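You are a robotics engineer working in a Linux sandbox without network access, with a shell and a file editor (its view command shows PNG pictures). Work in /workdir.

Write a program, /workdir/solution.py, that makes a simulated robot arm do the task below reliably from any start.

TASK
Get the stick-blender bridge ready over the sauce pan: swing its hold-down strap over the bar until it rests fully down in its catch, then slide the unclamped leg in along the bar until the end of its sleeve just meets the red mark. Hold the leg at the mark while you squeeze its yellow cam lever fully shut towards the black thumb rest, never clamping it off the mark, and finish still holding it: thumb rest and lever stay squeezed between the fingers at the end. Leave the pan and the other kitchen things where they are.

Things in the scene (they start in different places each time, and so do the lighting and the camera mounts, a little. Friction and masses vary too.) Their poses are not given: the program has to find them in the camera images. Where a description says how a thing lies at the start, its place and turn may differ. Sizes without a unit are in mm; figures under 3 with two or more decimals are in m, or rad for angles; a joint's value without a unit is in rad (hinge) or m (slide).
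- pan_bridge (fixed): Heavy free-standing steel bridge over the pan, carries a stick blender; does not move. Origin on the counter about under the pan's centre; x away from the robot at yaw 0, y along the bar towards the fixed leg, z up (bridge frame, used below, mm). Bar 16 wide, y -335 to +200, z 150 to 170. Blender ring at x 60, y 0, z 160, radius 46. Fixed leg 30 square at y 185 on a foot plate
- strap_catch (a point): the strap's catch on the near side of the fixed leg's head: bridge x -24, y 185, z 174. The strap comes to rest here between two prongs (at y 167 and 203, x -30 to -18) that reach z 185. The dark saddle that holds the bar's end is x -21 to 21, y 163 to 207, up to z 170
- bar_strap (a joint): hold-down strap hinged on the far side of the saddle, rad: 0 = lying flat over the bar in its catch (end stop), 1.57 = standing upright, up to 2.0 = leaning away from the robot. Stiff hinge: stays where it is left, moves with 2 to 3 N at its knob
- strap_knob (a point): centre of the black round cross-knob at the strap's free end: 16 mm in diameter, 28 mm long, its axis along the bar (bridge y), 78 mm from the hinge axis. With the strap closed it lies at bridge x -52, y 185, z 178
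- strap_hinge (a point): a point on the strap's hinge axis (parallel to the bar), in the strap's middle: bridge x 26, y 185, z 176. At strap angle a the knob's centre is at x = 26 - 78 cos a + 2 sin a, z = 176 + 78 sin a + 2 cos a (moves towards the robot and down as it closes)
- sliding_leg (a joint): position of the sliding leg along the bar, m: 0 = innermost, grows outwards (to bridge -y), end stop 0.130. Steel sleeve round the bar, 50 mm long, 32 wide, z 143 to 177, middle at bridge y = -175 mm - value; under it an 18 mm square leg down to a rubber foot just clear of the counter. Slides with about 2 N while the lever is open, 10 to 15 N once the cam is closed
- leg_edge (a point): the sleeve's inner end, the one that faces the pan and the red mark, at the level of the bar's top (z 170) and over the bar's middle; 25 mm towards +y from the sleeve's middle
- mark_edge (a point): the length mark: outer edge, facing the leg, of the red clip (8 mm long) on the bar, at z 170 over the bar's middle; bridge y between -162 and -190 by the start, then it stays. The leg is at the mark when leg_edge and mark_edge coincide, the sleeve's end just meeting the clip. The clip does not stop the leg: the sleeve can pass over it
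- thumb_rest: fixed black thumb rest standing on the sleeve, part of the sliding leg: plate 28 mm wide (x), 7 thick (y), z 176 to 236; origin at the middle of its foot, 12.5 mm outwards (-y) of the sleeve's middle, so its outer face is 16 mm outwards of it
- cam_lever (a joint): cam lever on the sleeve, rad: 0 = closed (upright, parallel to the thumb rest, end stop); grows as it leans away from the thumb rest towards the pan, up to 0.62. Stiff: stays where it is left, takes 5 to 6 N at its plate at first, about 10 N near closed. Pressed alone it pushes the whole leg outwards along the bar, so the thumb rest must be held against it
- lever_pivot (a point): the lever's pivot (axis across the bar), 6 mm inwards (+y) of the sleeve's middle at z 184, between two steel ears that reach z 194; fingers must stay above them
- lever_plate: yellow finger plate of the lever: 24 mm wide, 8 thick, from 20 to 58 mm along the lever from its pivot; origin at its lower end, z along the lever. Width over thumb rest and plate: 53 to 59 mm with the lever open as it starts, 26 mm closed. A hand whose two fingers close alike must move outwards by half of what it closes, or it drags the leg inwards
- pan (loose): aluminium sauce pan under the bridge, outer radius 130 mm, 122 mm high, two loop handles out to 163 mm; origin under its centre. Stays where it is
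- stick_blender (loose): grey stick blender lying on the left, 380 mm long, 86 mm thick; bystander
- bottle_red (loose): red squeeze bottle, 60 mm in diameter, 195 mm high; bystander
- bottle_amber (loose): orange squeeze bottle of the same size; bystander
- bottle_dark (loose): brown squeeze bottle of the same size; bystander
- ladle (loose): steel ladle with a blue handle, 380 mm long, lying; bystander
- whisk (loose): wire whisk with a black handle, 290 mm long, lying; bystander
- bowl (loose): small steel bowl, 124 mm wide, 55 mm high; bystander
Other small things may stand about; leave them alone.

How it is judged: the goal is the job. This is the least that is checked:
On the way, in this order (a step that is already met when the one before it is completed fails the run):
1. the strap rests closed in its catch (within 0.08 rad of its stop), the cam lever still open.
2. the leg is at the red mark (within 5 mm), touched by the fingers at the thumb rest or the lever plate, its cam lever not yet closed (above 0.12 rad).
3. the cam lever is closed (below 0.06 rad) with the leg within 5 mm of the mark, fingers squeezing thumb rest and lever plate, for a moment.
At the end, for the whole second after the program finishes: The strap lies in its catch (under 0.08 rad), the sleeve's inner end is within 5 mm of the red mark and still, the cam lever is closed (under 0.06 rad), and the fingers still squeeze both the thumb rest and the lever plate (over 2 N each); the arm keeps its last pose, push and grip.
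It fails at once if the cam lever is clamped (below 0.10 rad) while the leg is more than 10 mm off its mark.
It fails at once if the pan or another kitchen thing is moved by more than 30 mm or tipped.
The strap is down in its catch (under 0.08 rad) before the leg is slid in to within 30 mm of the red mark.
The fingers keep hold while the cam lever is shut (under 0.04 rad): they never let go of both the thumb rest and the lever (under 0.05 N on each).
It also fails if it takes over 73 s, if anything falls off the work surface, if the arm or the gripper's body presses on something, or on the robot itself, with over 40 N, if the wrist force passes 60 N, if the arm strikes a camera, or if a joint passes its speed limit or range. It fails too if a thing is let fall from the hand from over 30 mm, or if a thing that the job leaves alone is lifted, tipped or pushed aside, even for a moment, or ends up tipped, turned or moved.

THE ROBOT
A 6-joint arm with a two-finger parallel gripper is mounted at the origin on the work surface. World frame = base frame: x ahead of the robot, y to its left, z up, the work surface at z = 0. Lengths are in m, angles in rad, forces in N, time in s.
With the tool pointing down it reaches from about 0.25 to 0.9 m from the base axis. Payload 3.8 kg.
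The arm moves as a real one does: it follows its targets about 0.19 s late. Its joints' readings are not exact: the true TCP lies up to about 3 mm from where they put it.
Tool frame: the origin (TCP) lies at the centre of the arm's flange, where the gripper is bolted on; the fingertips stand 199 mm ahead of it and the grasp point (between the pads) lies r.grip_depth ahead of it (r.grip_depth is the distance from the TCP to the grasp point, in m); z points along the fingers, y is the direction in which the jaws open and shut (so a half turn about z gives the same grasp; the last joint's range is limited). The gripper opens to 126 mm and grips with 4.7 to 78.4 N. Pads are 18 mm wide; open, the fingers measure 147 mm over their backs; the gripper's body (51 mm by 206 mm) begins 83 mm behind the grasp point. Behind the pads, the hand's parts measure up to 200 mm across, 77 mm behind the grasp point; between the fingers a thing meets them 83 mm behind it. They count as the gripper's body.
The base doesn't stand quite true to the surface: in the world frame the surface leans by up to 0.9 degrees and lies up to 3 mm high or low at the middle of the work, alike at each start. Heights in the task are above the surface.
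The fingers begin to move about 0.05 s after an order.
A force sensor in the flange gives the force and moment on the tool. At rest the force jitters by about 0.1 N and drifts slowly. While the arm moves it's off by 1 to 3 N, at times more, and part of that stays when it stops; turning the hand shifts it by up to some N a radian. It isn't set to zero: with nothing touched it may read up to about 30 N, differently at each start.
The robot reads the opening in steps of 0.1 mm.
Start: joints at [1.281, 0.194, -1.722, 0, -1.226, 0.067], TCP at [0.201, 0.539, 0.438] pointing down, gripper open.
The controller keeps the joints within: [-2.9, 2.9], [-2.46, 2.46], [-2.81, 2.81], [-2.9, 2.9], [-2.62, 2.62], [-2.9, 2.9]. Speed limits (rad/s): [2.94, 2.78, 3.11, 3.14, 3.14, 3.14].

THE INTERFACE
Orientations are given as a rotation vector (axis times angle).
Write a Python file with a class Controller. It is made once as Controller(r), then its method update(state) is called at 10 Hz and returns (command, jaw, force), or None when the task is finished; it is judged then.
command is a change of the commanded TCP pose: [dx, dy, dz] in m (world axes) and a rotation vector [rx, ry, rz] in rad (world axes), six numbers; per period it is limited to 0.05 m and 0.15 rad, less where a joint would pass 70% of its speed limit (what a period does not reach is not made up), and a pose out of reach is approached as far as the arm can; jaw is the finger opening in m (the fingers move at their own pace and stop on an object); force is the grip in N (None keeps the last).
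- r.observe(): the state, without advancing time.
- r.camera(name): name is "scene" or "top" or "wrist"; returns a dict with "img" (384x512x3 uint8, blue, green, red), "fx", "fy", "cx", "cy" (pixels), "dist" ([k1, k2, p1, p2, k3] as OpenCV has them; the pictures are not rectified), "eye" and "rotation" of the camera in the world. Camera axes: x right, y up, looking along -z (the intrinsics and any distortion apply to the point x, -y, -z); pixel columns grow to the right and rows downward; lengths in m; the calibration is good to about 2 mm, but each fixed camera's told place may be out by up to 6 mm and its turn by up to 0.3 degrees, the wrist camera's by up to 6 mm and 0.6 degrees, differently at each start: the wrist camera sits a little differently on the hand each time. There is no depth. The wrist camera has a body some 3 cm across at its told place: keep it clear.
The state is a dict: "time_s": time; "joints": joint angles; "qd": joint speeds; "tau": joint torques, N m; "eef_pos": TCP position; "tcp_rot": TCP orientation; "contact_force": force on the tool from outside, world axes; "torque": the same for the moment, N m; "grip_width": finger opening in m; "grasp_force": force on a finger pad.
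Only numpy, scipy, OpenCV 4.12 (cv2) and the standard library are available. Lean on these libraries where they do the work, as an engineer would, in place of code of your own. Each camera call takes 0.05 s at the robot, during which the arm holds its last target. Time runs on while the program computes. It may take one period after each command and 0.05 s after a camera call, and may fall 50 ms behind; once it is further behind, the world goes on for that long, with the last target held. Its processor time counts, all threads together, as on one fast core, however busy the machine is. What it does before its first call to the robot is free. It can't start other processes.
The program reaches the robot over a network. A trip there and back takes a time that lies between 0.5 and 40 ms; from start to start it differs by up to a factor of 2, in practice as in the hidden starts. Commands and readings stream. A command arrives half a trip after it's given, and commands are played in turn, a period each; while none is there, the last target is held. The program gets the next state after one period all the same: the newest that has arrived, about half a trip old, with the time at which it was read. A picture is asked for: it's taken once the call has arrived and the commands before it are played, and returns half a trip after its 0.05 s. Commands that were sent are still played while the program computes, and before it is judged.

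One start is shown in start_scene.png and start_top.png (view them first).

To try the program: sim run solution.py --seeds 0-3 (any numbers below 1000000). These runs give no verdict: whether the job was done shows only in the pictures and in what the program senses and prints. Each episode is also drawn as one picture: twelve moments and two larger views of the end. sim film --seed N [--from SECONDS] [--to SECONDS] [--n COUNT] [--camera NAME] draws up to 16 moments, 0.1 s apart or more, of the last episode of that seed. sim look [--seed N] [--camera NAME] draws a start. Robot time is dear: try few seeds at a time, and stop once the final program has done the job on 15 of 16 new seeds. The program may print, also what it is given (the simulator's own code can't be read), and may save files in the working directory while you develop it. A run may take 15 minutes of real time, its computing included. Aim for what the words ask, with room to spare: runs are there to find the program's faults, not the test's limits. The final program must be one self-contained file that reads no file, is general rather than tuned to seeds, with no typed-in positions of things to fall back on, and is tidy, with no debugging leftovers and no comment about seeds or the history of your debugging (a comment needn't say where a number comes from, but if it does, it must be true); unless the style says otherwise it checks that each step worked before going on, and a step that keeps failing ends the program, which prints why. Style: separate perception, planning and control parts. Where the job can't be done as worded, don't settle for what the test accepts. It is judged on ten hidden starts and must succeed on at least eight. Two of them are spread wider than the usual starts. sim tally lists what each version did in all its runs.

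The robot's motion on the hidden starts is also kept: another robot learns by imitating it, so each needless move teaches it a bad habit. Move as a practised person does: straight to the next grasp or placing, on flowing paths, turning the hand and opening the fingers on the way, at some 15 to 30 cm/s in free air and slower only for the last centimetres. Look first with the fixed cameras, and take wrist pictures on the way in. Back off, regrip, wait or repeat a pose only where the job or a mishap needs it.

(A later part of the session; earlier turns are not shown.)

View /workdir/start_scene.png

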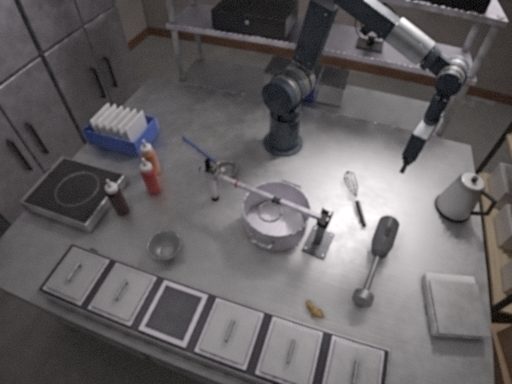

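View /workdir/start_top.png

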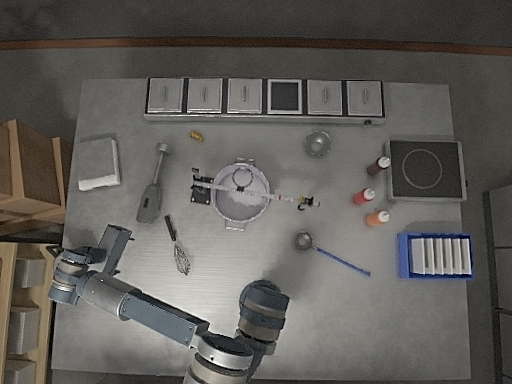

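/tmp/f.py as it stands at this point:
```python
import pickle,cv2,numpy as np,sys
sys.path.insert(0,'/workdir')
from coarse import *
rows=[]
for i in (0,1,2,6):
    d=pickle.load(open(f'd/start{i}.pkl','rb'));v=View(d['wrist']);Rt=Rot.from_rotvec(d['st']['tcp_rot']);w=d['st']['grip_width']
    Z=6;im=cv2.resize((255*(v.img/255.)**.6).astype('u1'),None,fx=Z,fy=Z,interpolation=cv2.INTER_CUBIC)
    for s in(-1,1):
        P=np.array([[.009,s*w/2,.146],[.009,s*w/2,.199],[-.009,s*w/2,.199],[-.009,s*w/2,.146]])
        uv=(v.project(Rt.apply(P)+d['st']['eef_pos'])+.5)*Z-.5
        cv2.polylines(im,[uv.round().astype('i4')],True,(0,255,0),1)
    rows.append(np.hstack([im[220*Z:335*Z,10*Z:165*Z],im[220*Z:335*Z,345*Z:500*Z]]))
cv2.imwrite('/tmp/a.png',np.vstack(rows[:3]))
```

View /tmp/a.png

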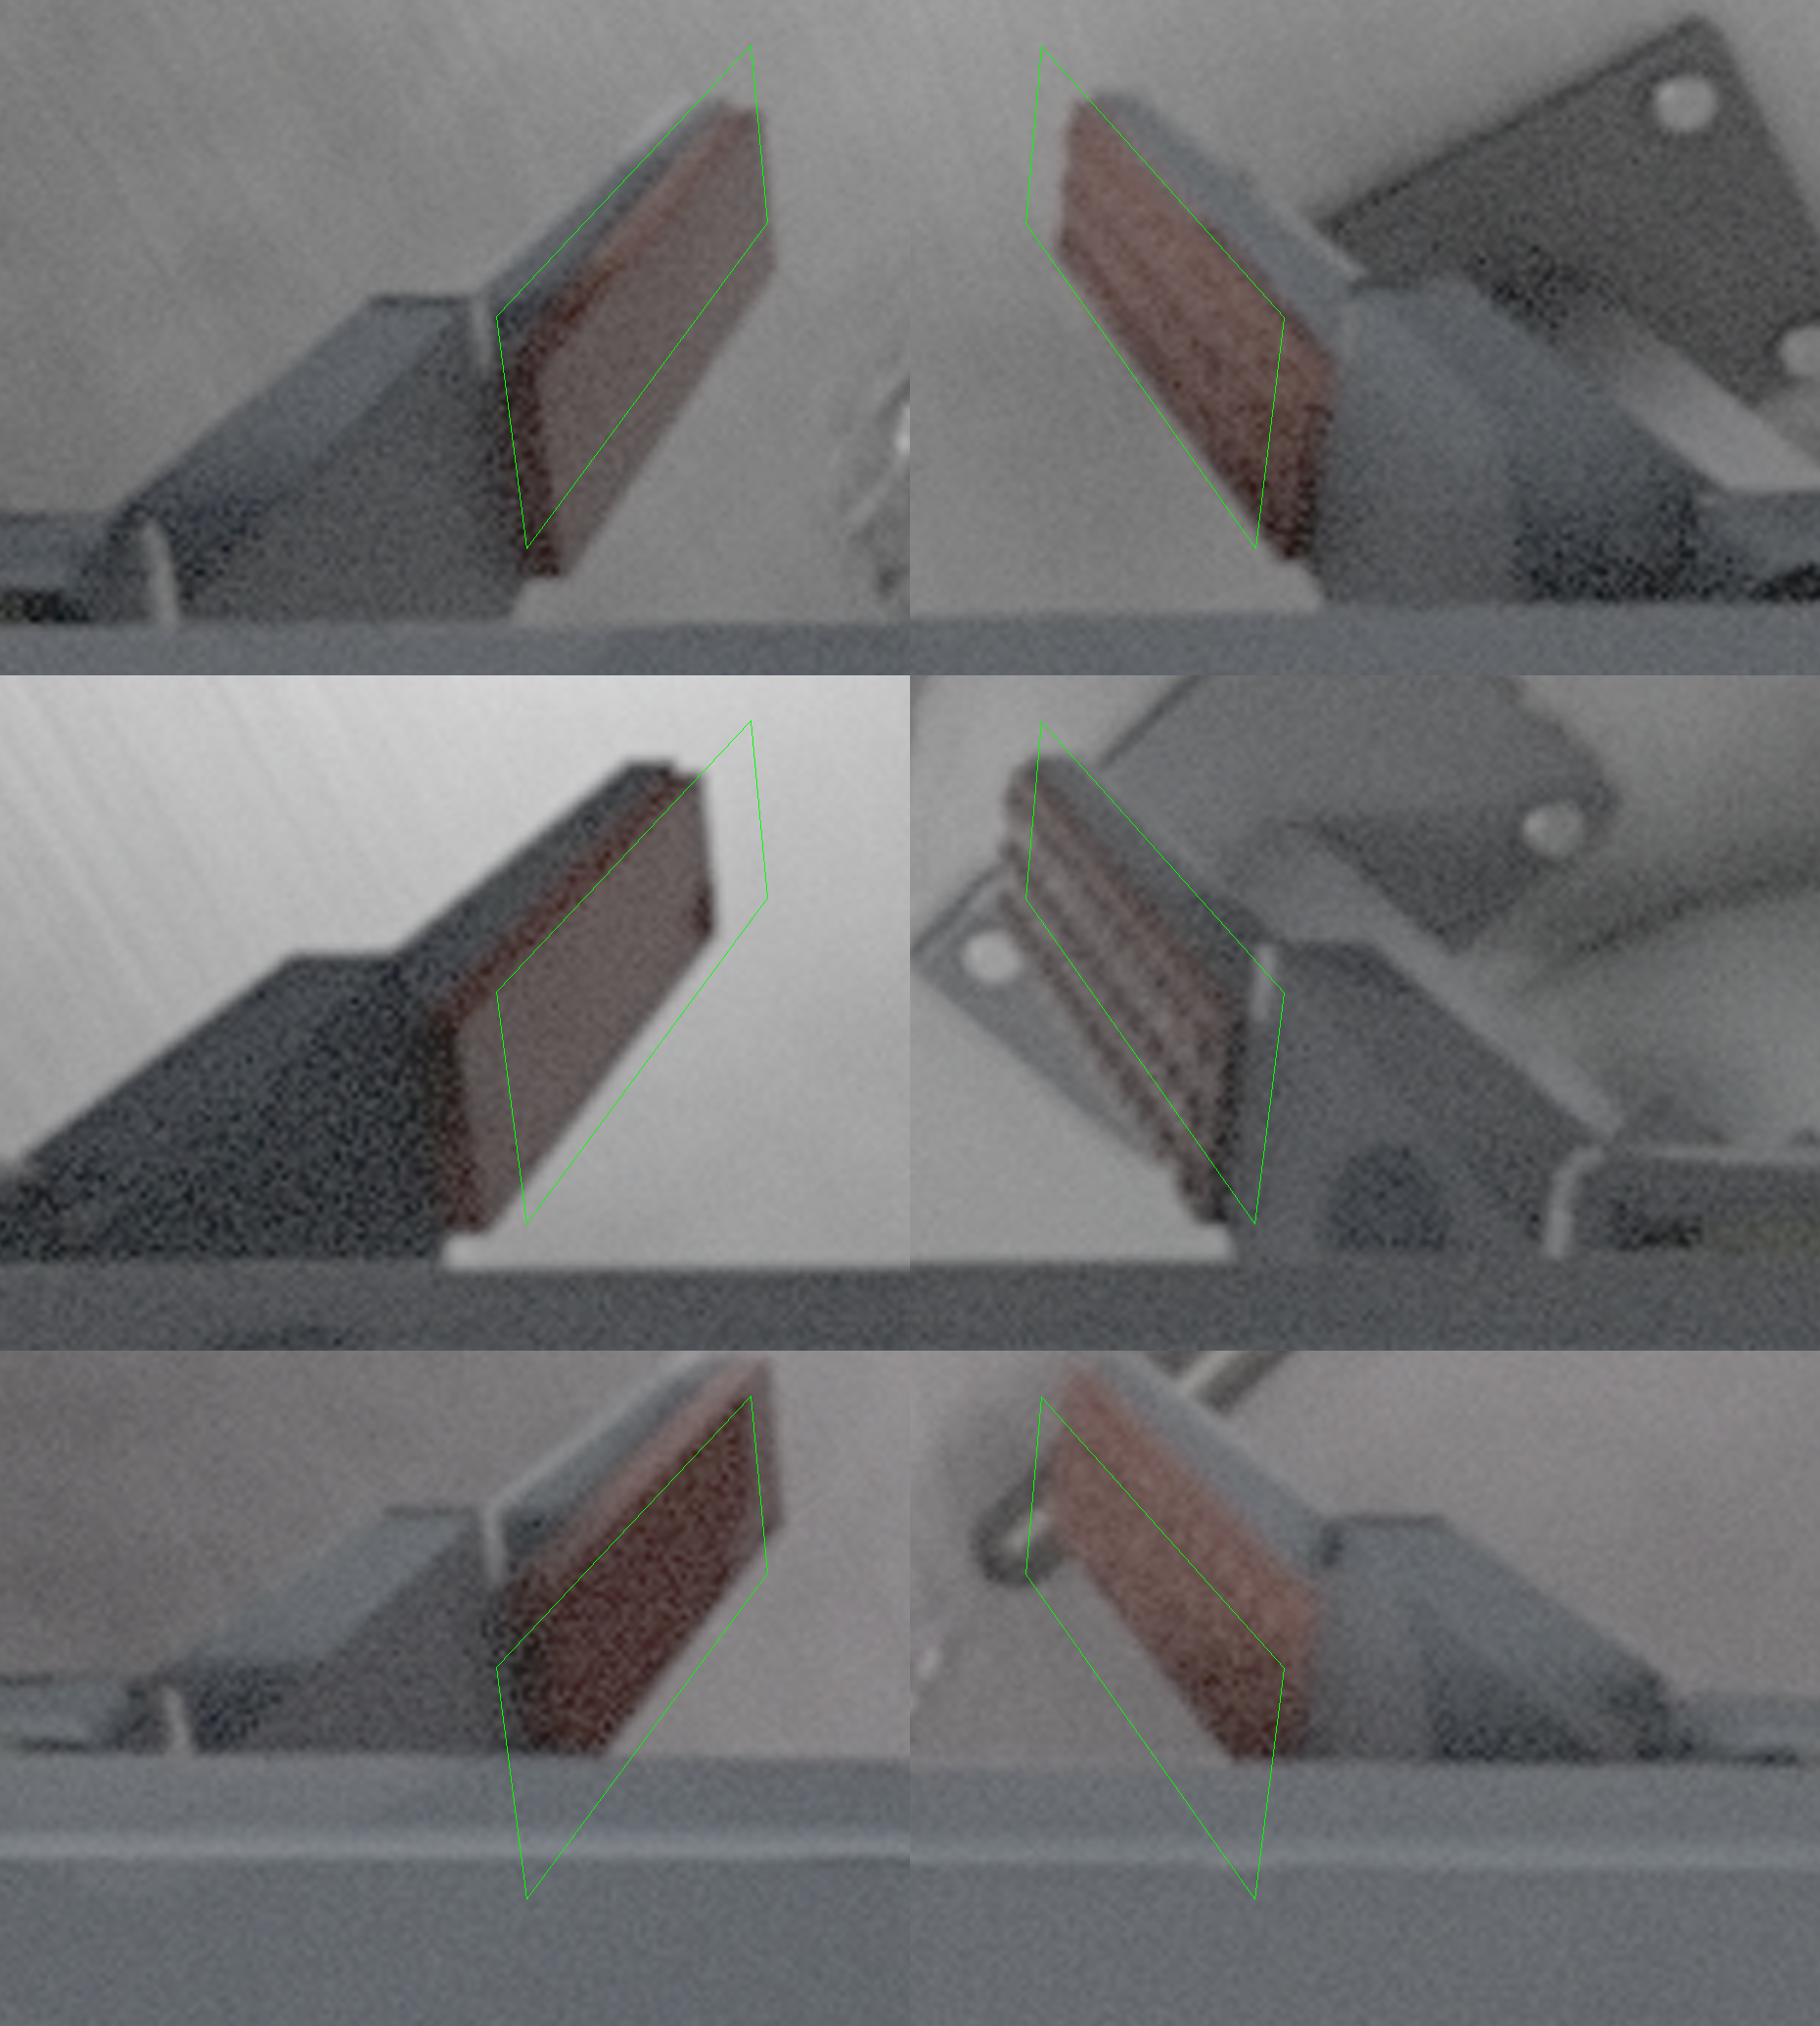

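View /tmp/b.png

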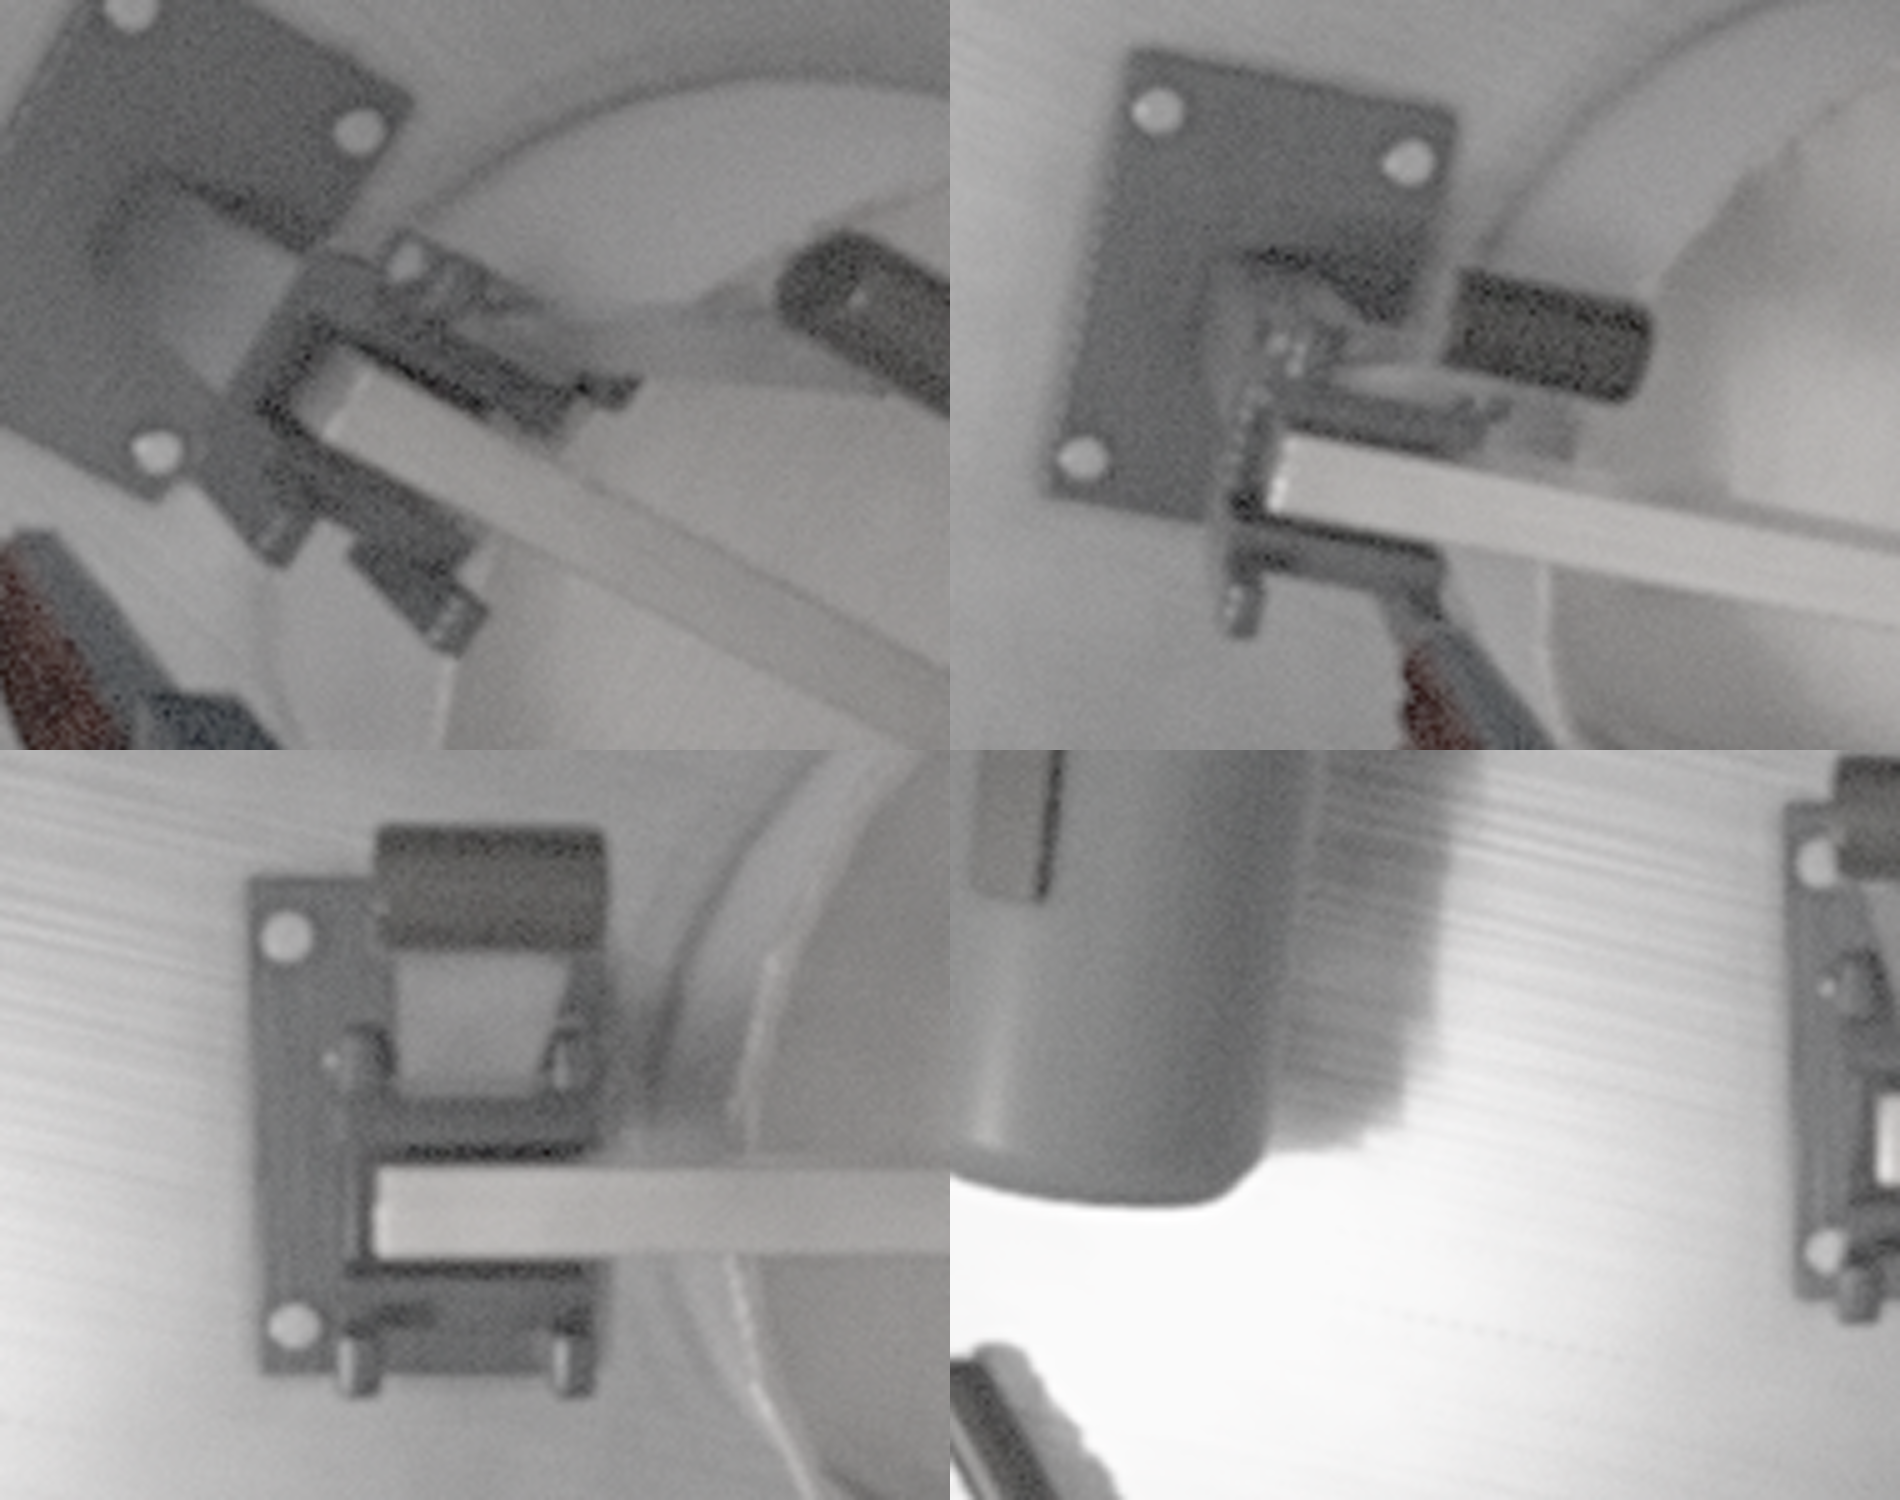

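```bash
cd /workdir; cat > part_perc.py <<'E'
import cv2
import numpy as np
from scipy.spatial.transform import Rotation

cv2.setNumThreads(1)

# ---------------------------------------------------------------------------
# Geometry. Lengths are in m, except in the table of solids, which is in mm.
# ---------------------------------------------------------------------------

MM = 1e-3
TIP_DEPTH = 0.199           # flange to fingertips
HEAD_Y = 0.185              # strap and fixed leg along the bar
HINGE_X, HINGE_Z = 0.026, 0.176
KNOB_LENGTH = 0.028
SLEEVE_Y0 = -0.175          # sleeve's middle at leg position 0
SLEEVE_HALF = 0.025
REST_FACE = 0.016           # sleeve's middle to the thumb rest's outer face
SHUT_WIDTH = 0.026          # over thumb rest and lever, lever shut

# The scene vector: bridge pose, its joints, the mark and the error of the
# wrist camera's mount (shift and turn in the camera's own axes).
X, Y, Z, YAW, ROLL, PITCH, STRAP, MARK, LEG, LEVER = range(10)
MOUNT_SHIFT, MOUNT_TURN = slice(10, 13), slice(13, 16)
SCENE_SIZE = 16

BRIDGE, KNOB, CLIP, SLEEVE, PLATE, HAND, FINGER_A, FINGER_B = range(8)
FIXED_PARTS = (BRIDGE, CLIP)
LEG_PARTS = (SLEEVE, PLATE)
HAND_PARTS = (HAND, FINGER_A, FINGER_B)
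DARK, LIGHT, STEEL, RED, YELLOW, UNSEEN = range(6)


def knob_centre(angle):
    """Centre of the strap's knob in the bridge frame."""
    c, s = np.cos(angle), np.sin(angle)
    return np.stack([HINGE_X - 0.078 * c + 0.002 * s, HEAD_Y + 0 * c,
                     HINGE_Z + 0.078 * s + 0.002 * c], axis=-1)


def lever_width(angle):
    """Width over thumb rest and lever plate."""
    return REST_FACE + 0.006 + 0.058 * np.sin(angle) + 0.004 * np.cos(angle)


G = dict(fx=60., fy0=140., fy1=230., fz=10., bx=46., by0=152., by1=218., br=6., bz=13.,
         cx0=-11., cx1=16., cy=14., cz0=147., cz1=173., sz=135.,
         mx=9., mz1=171., mz0=149.,
         px=8., pz0=146., pz1=197., pt=3., qx=9., qt=10.5, qz=199., rx=11., ry=22., rz=148., hx=25.5, hz=92., pbx=8., pby=0.)


def solids(g=G):
    """Rows of (body, tone, x range, y range, z range, axis if it is round)."""
    rows = [
        (BRIDGE, STEEL, (-8, 8), (-335, 200), (169.5, 170), None),              # bar's top
        (BRIDGE, UNSEEN, (-8, 8), (-335, 200), (150, 169), None),               # bar
        (BRIDGE, DARK, (g['cx0'], g['cx1']), (-g['cy'], g['cy']), (g['cz0'], g['cz1']), None),  # ring's clamp
        (BRIDGE, DARK, (-21, -9), (163, 207), (g['sz'], 170), None),            # saddle
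        (BRIDGE, DARK, (9, 21), (163, 207), (g['sz'], 170), None),
        (BRIDGE, DARK, (-30, -18), (164, 170), (165, 185), None),               # prongs
        (BRIDGE, DARK, (-30, -18), (200, 206), (165, 185), None),
        (BRIDGE, UNSEEN, (-15, 15), (170, 200), (0, 149), None),                # fixed leg
        (BRIDGE, DARK, (-g['fx'], g['fx']), (g['fy0'], g['fy1']), (0, g['fz']), None),  # foot plate
        (KNOB, DARK, (-8, 8), (-14, 14), (-8, 8), 1),
        (CLIP, RED, (-g['mx'], g['mx']), (0, 8), (g['mz0'], g['mz1']), None),
        (SLEEVE, STEEL, (-16, 16), (-25, 25), (143, 177), None),
        (SLEEVE, DARK, (-14, 14), (-16, -9), (176, 236), None),                 # thumb rest
        (PLATE, YELLOW, (-12, 12), (-4, 4), (20, 58), None),
        (HAND, DARK, (-g['hx'], g['hx']), (-100, 100), (60, g['hz']), None),
    ]
    for x in (-g['bx'], g['bx']):                                               # foot plate's bolts
        for y in (g['by0'], g['by1']):
            rows.append((BRIDGE, LIGHT, (x - g['br'], x + g['br']), (y - g['br'], y + g['br']), (g['fz'], g['bz']), 2))
    for body, side in ((FINGER_A, 1), (FINGER_B, -1)):                          # pad, blade, root
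        px, py = (g['px'], 0) if side < 0 else (g['pbx'], g['pby'])
        rows += [(body, RED, (-px, px), sorted((side * py, side * g['pt'])), (g['pz0'], g['pz1']), None),
                 (body, DARK, (-g['qx'], g['qx']), sorted((side * g['pt'], side * g['qt'])), (140, g['qz']), None),
                 (body, DARK, (-g['rx'], g['rx']), sorted((side * g['pt'], side * g['ry'])), (105, g['rz']), None)]
    return rows


# ---------------------------------------------------------------------------
# Perception
# ---------------------------------------------------------------------------

def pose(rotation, position):
    """Homogeneous transforms; leading dimensions are broadcast."""
    rotation, position = np.asarray(rotation), np.asarray(position)
    lead = np.broadcast_shapes(rotation.shape[:-2], position.shape[:-1])
    result = np.zeros(lead + (4, 4))
    result[..., :3, :3], result[..., :3, 3], result[..., 3, 3] = rotation, position, 1
    return result


def bridge_pose(scene):
    turn = Rotation.from_euler("ZXY", scene[..., [YAW, ROLL, PITCH]])
    return pose(turn.as_matrix(), scene[..., :3])


class EdgeModel:
    """Points along the edges of the solids, each with its two faces' normals."""

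    def __init__(self, rows, counts=None):
        self.box_body = np.array([row[0] for row in rows])
        self.box = np.array([row[2:5] for row in rows], float) * MM
        samples = []
        self.counts = []
        for index, (body, tone, *_, axis) in enumerate(rows):
            if tone == UNSEEN:
                continue
            for a, b, normals in self._edges(self.box[index], axis):
                length = np.linalg.norm(b - a)
                count = max(1, round(length / (0.012 if length > 0.07 else 0.004)))
                if counts: count = counts[len(self.counts)]
                self.counts.append(count)
                for t in (np.arange(count) + 0.5) / count:
                    samples.append((a + t * (b - a), (b - a) / length, normals, body, tone, index))
        (self.point, self.tangent, self.normals,
         self.body, self.tone, self.solid) = map(np.array, zip(*samples))

    @staticmethod
    def _edges(box, round_axis):
        """Edges of a box, or of a twelve-sided prism standing in for a cylinder."""
        sides, axis = (4, 2) if round_axis is None else (12, round_axis)
        u, v, w = np.roll(np.eye(3), -(axis + 1), axis=0)
        centre, half = box.mean(axis=1), (box[:, 1] - box[:, 0]) / 2
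        radius = np.sqrt(2) if round_axis is None else 1.02

        def ray(k):
            return u * np.cos(2 * np.pi * k / sides) + v * np.sin(2 * np.pi * k / sides)

        for k in range(sides):
            a, b = (centre + half * radius * ray(k + d) for d in (-0.5, 0.5))
            yield b - half * w, b + half * w, (ray(k), ray(k + 1))
            for end in (-w, w):
                yield a + half * end, b + half * end, (ray(k), end)

    def outline(self, camera_from_body, bodies):
        """Indices of the points on the bodies' outlines that nothing hides."""
        eyes = np.linalg.inv(camera_from_body)[:, :3, 3]
        facing = np.einsum("nfk,nk->nf", self.normals, eyes[self.body] - self.point) > 0
        ids = np.flatnonzero((facing[:, 0] != facing[:, 1]) & np.isin(self.body, bodies))
        rays = self.in_camera(camera_from_body, ids, self.point[ids])
        rays = np.einsum("bkj,nk->nbj", camera_from_body[self.box_body, :3, :3], rays)
        cuts = (self.box - eyes[self.box_body, :, None]) / (rays[..., None] + 1e-12)
        enter, leave = cuts.min(axis=3).max(axis=2), cuts.max(axis=3).min(axis=2)
        hidden = (enter < leave) & (enter > 0) & (enter < 1.001)
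        hidden[np.arange(len(ids)), self.solid[ids]] = False
        return ids[~hidden.any(axis=1)]

    def in_camera(self, camera_from_body, ids, points):
        """Body-frame points in the camera frame, for one scene or a stack of them."""
        result = np.empty(camera_from_body.shape[:-3] + points.shape)
        for body in np.unique(self.body[ids]):
            own = self.body[ids] == body
            matrix = camera_from_body[..., body, :3, :]
            result[..., own, :] = (points[own] @ np.swapaxes(matrix[..., :3], -1, -2)
                                   + matrix[..., None, :, 3])
        return result


class View:
    """One picture with its calibration and its brightness and colour gradients."""

    # Brightness, redness and yellowness, scaled so that a clear edge gives about 1.
    CHANNELS = np.array([[1, 1, 1], [-1, -1, 2], [-2, 1, 1]]) / np.array([[15.0], [4.0], [8.0]])
    CHANNEL_OF_TONE = np.array([0, 0, 0, 1, 2])
    OUTWARD_SIGN = np.array([1, -1, 0, -1, -1])

    def __init__(self, shot, camera_on_hand=None, jaw=0.0):
        self.image = shot["img"]
        self.focal = np.array([shot["fx"], shot["fy"]])
        self.centre = np.array([shot["cx"], shot["cy"]])
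        self.distortion = np.asarray(shot["dist"], float)
        self.pose = self.told_pose(shot)
        self.camera_on_hand, self.jaw = camera_on_hand, jaw
        smooth = cv2.GaussianBlur(self.image.astype(np.float32), (0, 0), 0.8)
        self.channels = cv2.transform(smooth, self.CHANNELS)
        self.gradients = [cv2.Sobel(self.channels, cv2.CV_32F, dx, 1 - dx, scale=1 / 8)
                          for dx in (1, 0)]

    @staticmethod
    def told_pose(shot):
        """World pose of the camera, with OpenCV's axes."""
        return pose(Rotation.from_rotvec(shot["rotation"]).as_matrix() * [1, -1, -1], shot["eye"])

    def camera_from_body(self, scene):
        """Transforms from every body to the camera, for one scene or a stack of them."""
        along = np.array([0.0, 1.0, 0.0])
        bridge = bridge_pose(scene)
        sleeve = bridge @ pose(np.eye(3), (SLEEVE_Y0 - scene[..., LEG, None]) * along)
        lever = Rotation.from_rotvec(scene[..., LEVER, None] * [-1, 0, 0]).as_matrix()
        camera, hand = self.pose, pose(np.eye(3), [0, 0, -10])
        if self.camera_on_hand is not None:
            hand = self.pose @ np.linalg.inv(self.camera_on_hand)
            camera = self.pose @ pose(Rotation.from_rotvec(scene[..., MOUNT_TURN]).as_matrix(),
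                                      scene[..., MOUNT_SHIFT])
        bodies = np.broadcast_arrays(
            bridge,
            bridge @ pose(np.eye(3), knob_centre(scene[..., STRAP])),
            bridge @ pose(np.eye(3), scene[..., MARK, None] * along),
            sleeve,
            sleeve @ pose(lever, [0, 0.006, 0.184]),
            hand,
            hand @ pose(np.eye(3), along * self.jaw / 2),
            hand @ pose(np.eye(3), -along * self.jaw / 2))
        return np.linalg.inv(camera)[..., None, :, :] @ np.stack(bodies, axis=-3)

    def project(self, points):
        flat = points[..., :2] / np.maximum(points[..., 2:], 0.01)
        r2 = np.minimum(flat[..., :1] ** 2 + flat[..., 1:] ** 2, 2.0)
        return flat * (1 + r2 * (self.distortion[0] + r2 * self.distortion[1])) * self.focal + self.centre

    def on_plane(self, pixels, height):
        """World points at the given height that are seen at the pixels."""
        matrix = np.array([[self.focal[0], 0, self.centre[0]],
                           [0, self.focal[1], self.centre[1]], [0, 0, 1]])
        flat = cv2.undistortPoints(np.reshape(pixels, (-1, 1, 2)), matrix, self.distortion)[:, 0]
        rays = np.c_[flat, np.ones(len(flat))] @ self.pose[:3, :3].T
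        return self.pose[:3, 3] + rays * (height - self.pose[2, 3]) / rays[:, 2:]

    def edge_strength(self, pixels, normals, tones):
        """Gradient across each edge, positive if it suits the tone; pixels is (k, n, 2)."""
        pixels, columns = pixels.astype(np.float32), np.arange(len(tones))
        across = sum(cv2.remap(gradient, pixels, None, cv2.INTER_LINEAR)
                     [:, columns, self.CHANNEL_OF_TONE[tones]] * normals[:, k]
                     for k, gradient in enumerate(self.gradients))
        return np.where(tones == STEEL, np.abs(across), across * self.OUTWARD_SIGN[tones])


class Outline:
    """The edge points of some bodies that a view should show in a given scene."""

    def __init__(self, model, view, scene, bodies):
        self.model, self.view = model, view
        transforms = view.camera_from_body(scene)
        ids = model.outline(transforms, bodies)
        here, ahead, outside = (
            view.project(model.in_camera(transforms, ids, model.point[ids] + MM * step))
            for step in (0, model.tangent[ids], model.normals[ids].sum(axis=1)))
        normals = (ahead - here)[:, ::-1] * [1, -1]
        normals *= np.sign(np.sum(normals * (outside - here), axis=1))[:, None]
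        length = np.linalg.norm(normals, axis=1)
        size = np.array(view.image.shape[1::-1])
        keep = np.all((here > 3) & (here < size - 4), axis=1) & (length > 0.25 * np.median(np.r_[length, 0]))
        self.ids, self.pixels = ids[keep], here[keep]
        self.normals = normals[keep] / length[keep, None]
        self.tones = model.tone[self.ids]

    def pixels_in(self, scenes):
        points = self.model.in_camera(self.view.camera_from_body(scenes), self.ids,
                                      self.model.point[self.ids])
        return self.view.project(points)

    def support(self, scenes):
        """How many of the points lie on a fitting edge, for each of a stack of scenes."""
        if not len(self.ids):
            return np.zeros(len(scenes))
        strength = self.view.edge_strength(self.pixels_in(scenes), self.normals, self.tones)
        return (np.tanh(strength / 2) * np.where(self.tones == STEEL, 0.5, 1)).sum(axis=1)

    def match(self, reach):
        """Offset in pixels to the best edge near each point, and that edge's weight."""
        steps = np.linspace(-reach, reach, 33)
        strength = self.view.edge_strength(self.pixels + steps[:, None, None] * self.normals,
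                                           self.normals, self.tones)
        peak = np.zeros_like(strength)
        inner = strength[1:-1]
        peak[1:-1] = inner * ((inner >= strength[:-2]) & (inner >= strength[2:]))
        best = np.argmax(peak * np.exp(-(steps[:, None] / reach) ** 2), axis=0)
        return steps[best], np.tanh(np.maximum(peak[best, np.arange(len(best))], 0)) ** 2


def variations(scene, offsets):
    """All scenes on a grid round the given one; offsets maps an entry to its changes."""
    grids = np.meshgrid(*offsets.values())
    scenes = np.tile(scene, (grids[0].size, 1))
    for entry, grid in zip(offsets, grids):
        scenes[:, entry] += grid.ravel()
    return scenes


def best_scene(model, views, scene, bodies, scenes):
    """The best supported of the candidate scenes, and its support per edge point."""
    outlines = [Outline(model, view, scene, bodies) for view in views]
    support = sum(outline.support(scenes) for outline in outlines)
    points = sum(len(outline.ids) for outline in outlines)
    return scenes[np.argmax(support)].copy(), support.max() / max(points, 1)


def fit_scene(model, views, scene, bodies, prior, spread, reaches):
    """Robust Gauss-Newton fit of the scene to the edges, one round per search reach."""
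    step = 1e-4
    for reach in reaches:
        nudged = scene + step * np.eye(SCENE_SIZE)
        rows = []
        for view in views:
            outline = Outline(model, view, scene, bodies)
            if len(outline.ids):
                moves = (outline.pixels_in(nudged) - outline.pixels) / step
                rows.append((np.einsum("pnk,nk->np", moves, outline.normals), *outline.match(reach)))
        if not rows:
            break
        jacobian, offsets, weights = (np.concatenate(part) for part in zip(*rows))
        change = np.zeros(SCENE_SIZE)
        for _ in range(4):
            robust = weights / (1 + ((offsets - jacobian @ change) / (0.3 * reach)) ** 2) ** 2
            weighted = jacobian.T * robust
            change = np.linalg.solve(weighted @ jacobian + np.diag(spread ** -2.0),
                                     weighted @ offsets + (prior - scene) / spread ** 2)
        scene = scene + change
    return scene
E
cat > dev.py <<'E'
import pickle,time,numpy as np,cv2
def draw(P,model,view,scene,bodies=range(8),Z=3,roi=None,gam=.65):
    im=cv2.resize((255*(view.image/255.)**gam).astype('u1'),None,fx=Z,fy=Z,interpolation=cv2.INTER_CUBIC)
    o=P.Outline(model,view,scene,list(bodies))
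    for p,t in zip(o.pixels,o.tones):
        cv2.circle(im,tuple((((p+.5)*Z-.5)*16).round().astype(int).tolist()),22,[(0,255,0),(255,0,0),(255,255,0),(0,255,255),(0,0,255)][t],-1,cv2.LINE_AA,4)
    if roi: im=im[roi[1]*Z:roi[3]*Z,roi[0]*Z:roi[2]*Z]
    return im
def tile(I,n):
    I=list(I);I+=[I[0]*0]*(-len(I)%n)
    return np.vstack([np.hstack(I[i:i+n]) for i in range(0,len(I),n)])
def coh(P,shot,st):
    return np.linalg.inv(P.pose(P.Rotation.from_rotvec(st['tcp_rot']).as_matrix(),st['eef_pos']))@P.View.told_pose(shot)
E
cat > t1.py <<'E'
from dev import *
import part_perc as P
from part_perc import *
d=pickle.load(open('d/p1_0.pkl','rb'));C=coh(P,d['pics'][0],d['log'][0])
V=[View(p,C,p['st0']['grip_width']) for p in d['pics']]
M=EdgeModel(solids());print(len(M.point))
o,yaw,m,ly=d['c'];s=np.zeros(16);s[:3]=o;s[YAW]=yaw;s[STRAP]=1.8;s[MARK]=-m-.004;s[LEG]=-ly-.175+.027;s[LEVER]=.56
prior=s.copy();spread=np.array([.01,.01,.005,.03,.012,.012,.5,.02,.02,.05]+[.004]*3+[.006]*3)
g=np.arange(-.009,.0091,.001)
t=time.time();s,q=best_scene(M,V[2:5],s,[6,7],variations(s,{10:g,11:g}));print(s[10:],q,time.time()-t)
g=np.arange(-.02,.021,.002)
s,q=best_scene(M,V[4:7],s,[0],variations(s,{0:g,1:g}));print(s-prior,q)
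s,q=best_scene(M,V[3:7],s,[1],variations(s,{STRAP:np.arange(-.5,.3,.02)}));print(s-prior,q)
s,q=best_scene(M,V[-5:],s,[2],variations(s,{MARK:g}));print(s-prior,q)
s,q=best_scene(M,V[-5:],s,[3,4],variations(s,{LEG:g}));print(s-prior,q)
t=time.time();s=fit_scene(M,V[2:],s,[0,1,2,3,4,6,7],prior,spread,[6,5,4,3,3,2]);print(s.round(4),time.time()-t)
np.save('d/s0.npy',s)
cv2.imwrite('/tmp/a.png',tile([draw(P,M,V[i],s,Z=3,roi=(150,50,490,340)) for i in(4,6,10,11,13,18)],2))
E
python3 t1.py
```

View /tmp/a.png

```text
1844
[-0.002 -0.006  0.     0.     0.     0.   ] 0.23010463871286757 0.025283336639404297
[-0.004 -0.006  0.     0.     0.     0.     0.     0.     0.     0.
 -0.002 -0.006  0.     0.     0.     0.   ] 0.3755983385368204
[-4.0000000e-03 -6.0000000e-03  0.0000000e+00  0.0000000e+00
  0.0000000e+00  0.0000000e+00  4.4408921e-16  0.0000000e+00
  0.0000000e+00  0.0000000e+00 -2.0000000e-03 -6.0000000e-03
  0.0000000e+00  0.0000000e+00  0.0000000e+00  0.0000000e+00] 0.28626865927612116
[-4.0000000e-03 -6.0000000e-03  0.0000000e+00  0.0000000e+00
  0.0000000e+00  0.0000000e+00  4.4408921e-16  8.0000000e-03
  0.0000000e+00  0.0000000e+00 -2.0000000e-03 -6.0000000e-03
  0.0000000e+00  0.0000000e+00  0.0000000e+00  0.0000000e+00] 0.8118511232972018
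[-4.0000000e-03 -6.0000000e-03  0.0000000e+00  0.0000000e+00
  0.0000000e+00  0.0000000e+00  4.4408921e-16  8.0000000e-03
 -8.0000000e-03  0.0000000e+00 -2.0000000e-03 -6.0000000e-03
  0.0000000e+00  0.0000000e+00  0.0000000e+00  0.0000000e+00] 0.4268503245753181
[ 4.4080e-01  1.3480e-01 -8.0000e-04  2.1220e-01  9.0000e-04 -3.7200e-02
  1.8542e+00 -1.7100e-01  1.1710e-01  5.3220e-01 -3.4000e-03 -5.6000e-03
  1.3000e-03  4.3000e-03  8.2000e-03 -3.4000e-03] 1.105025053024292
```

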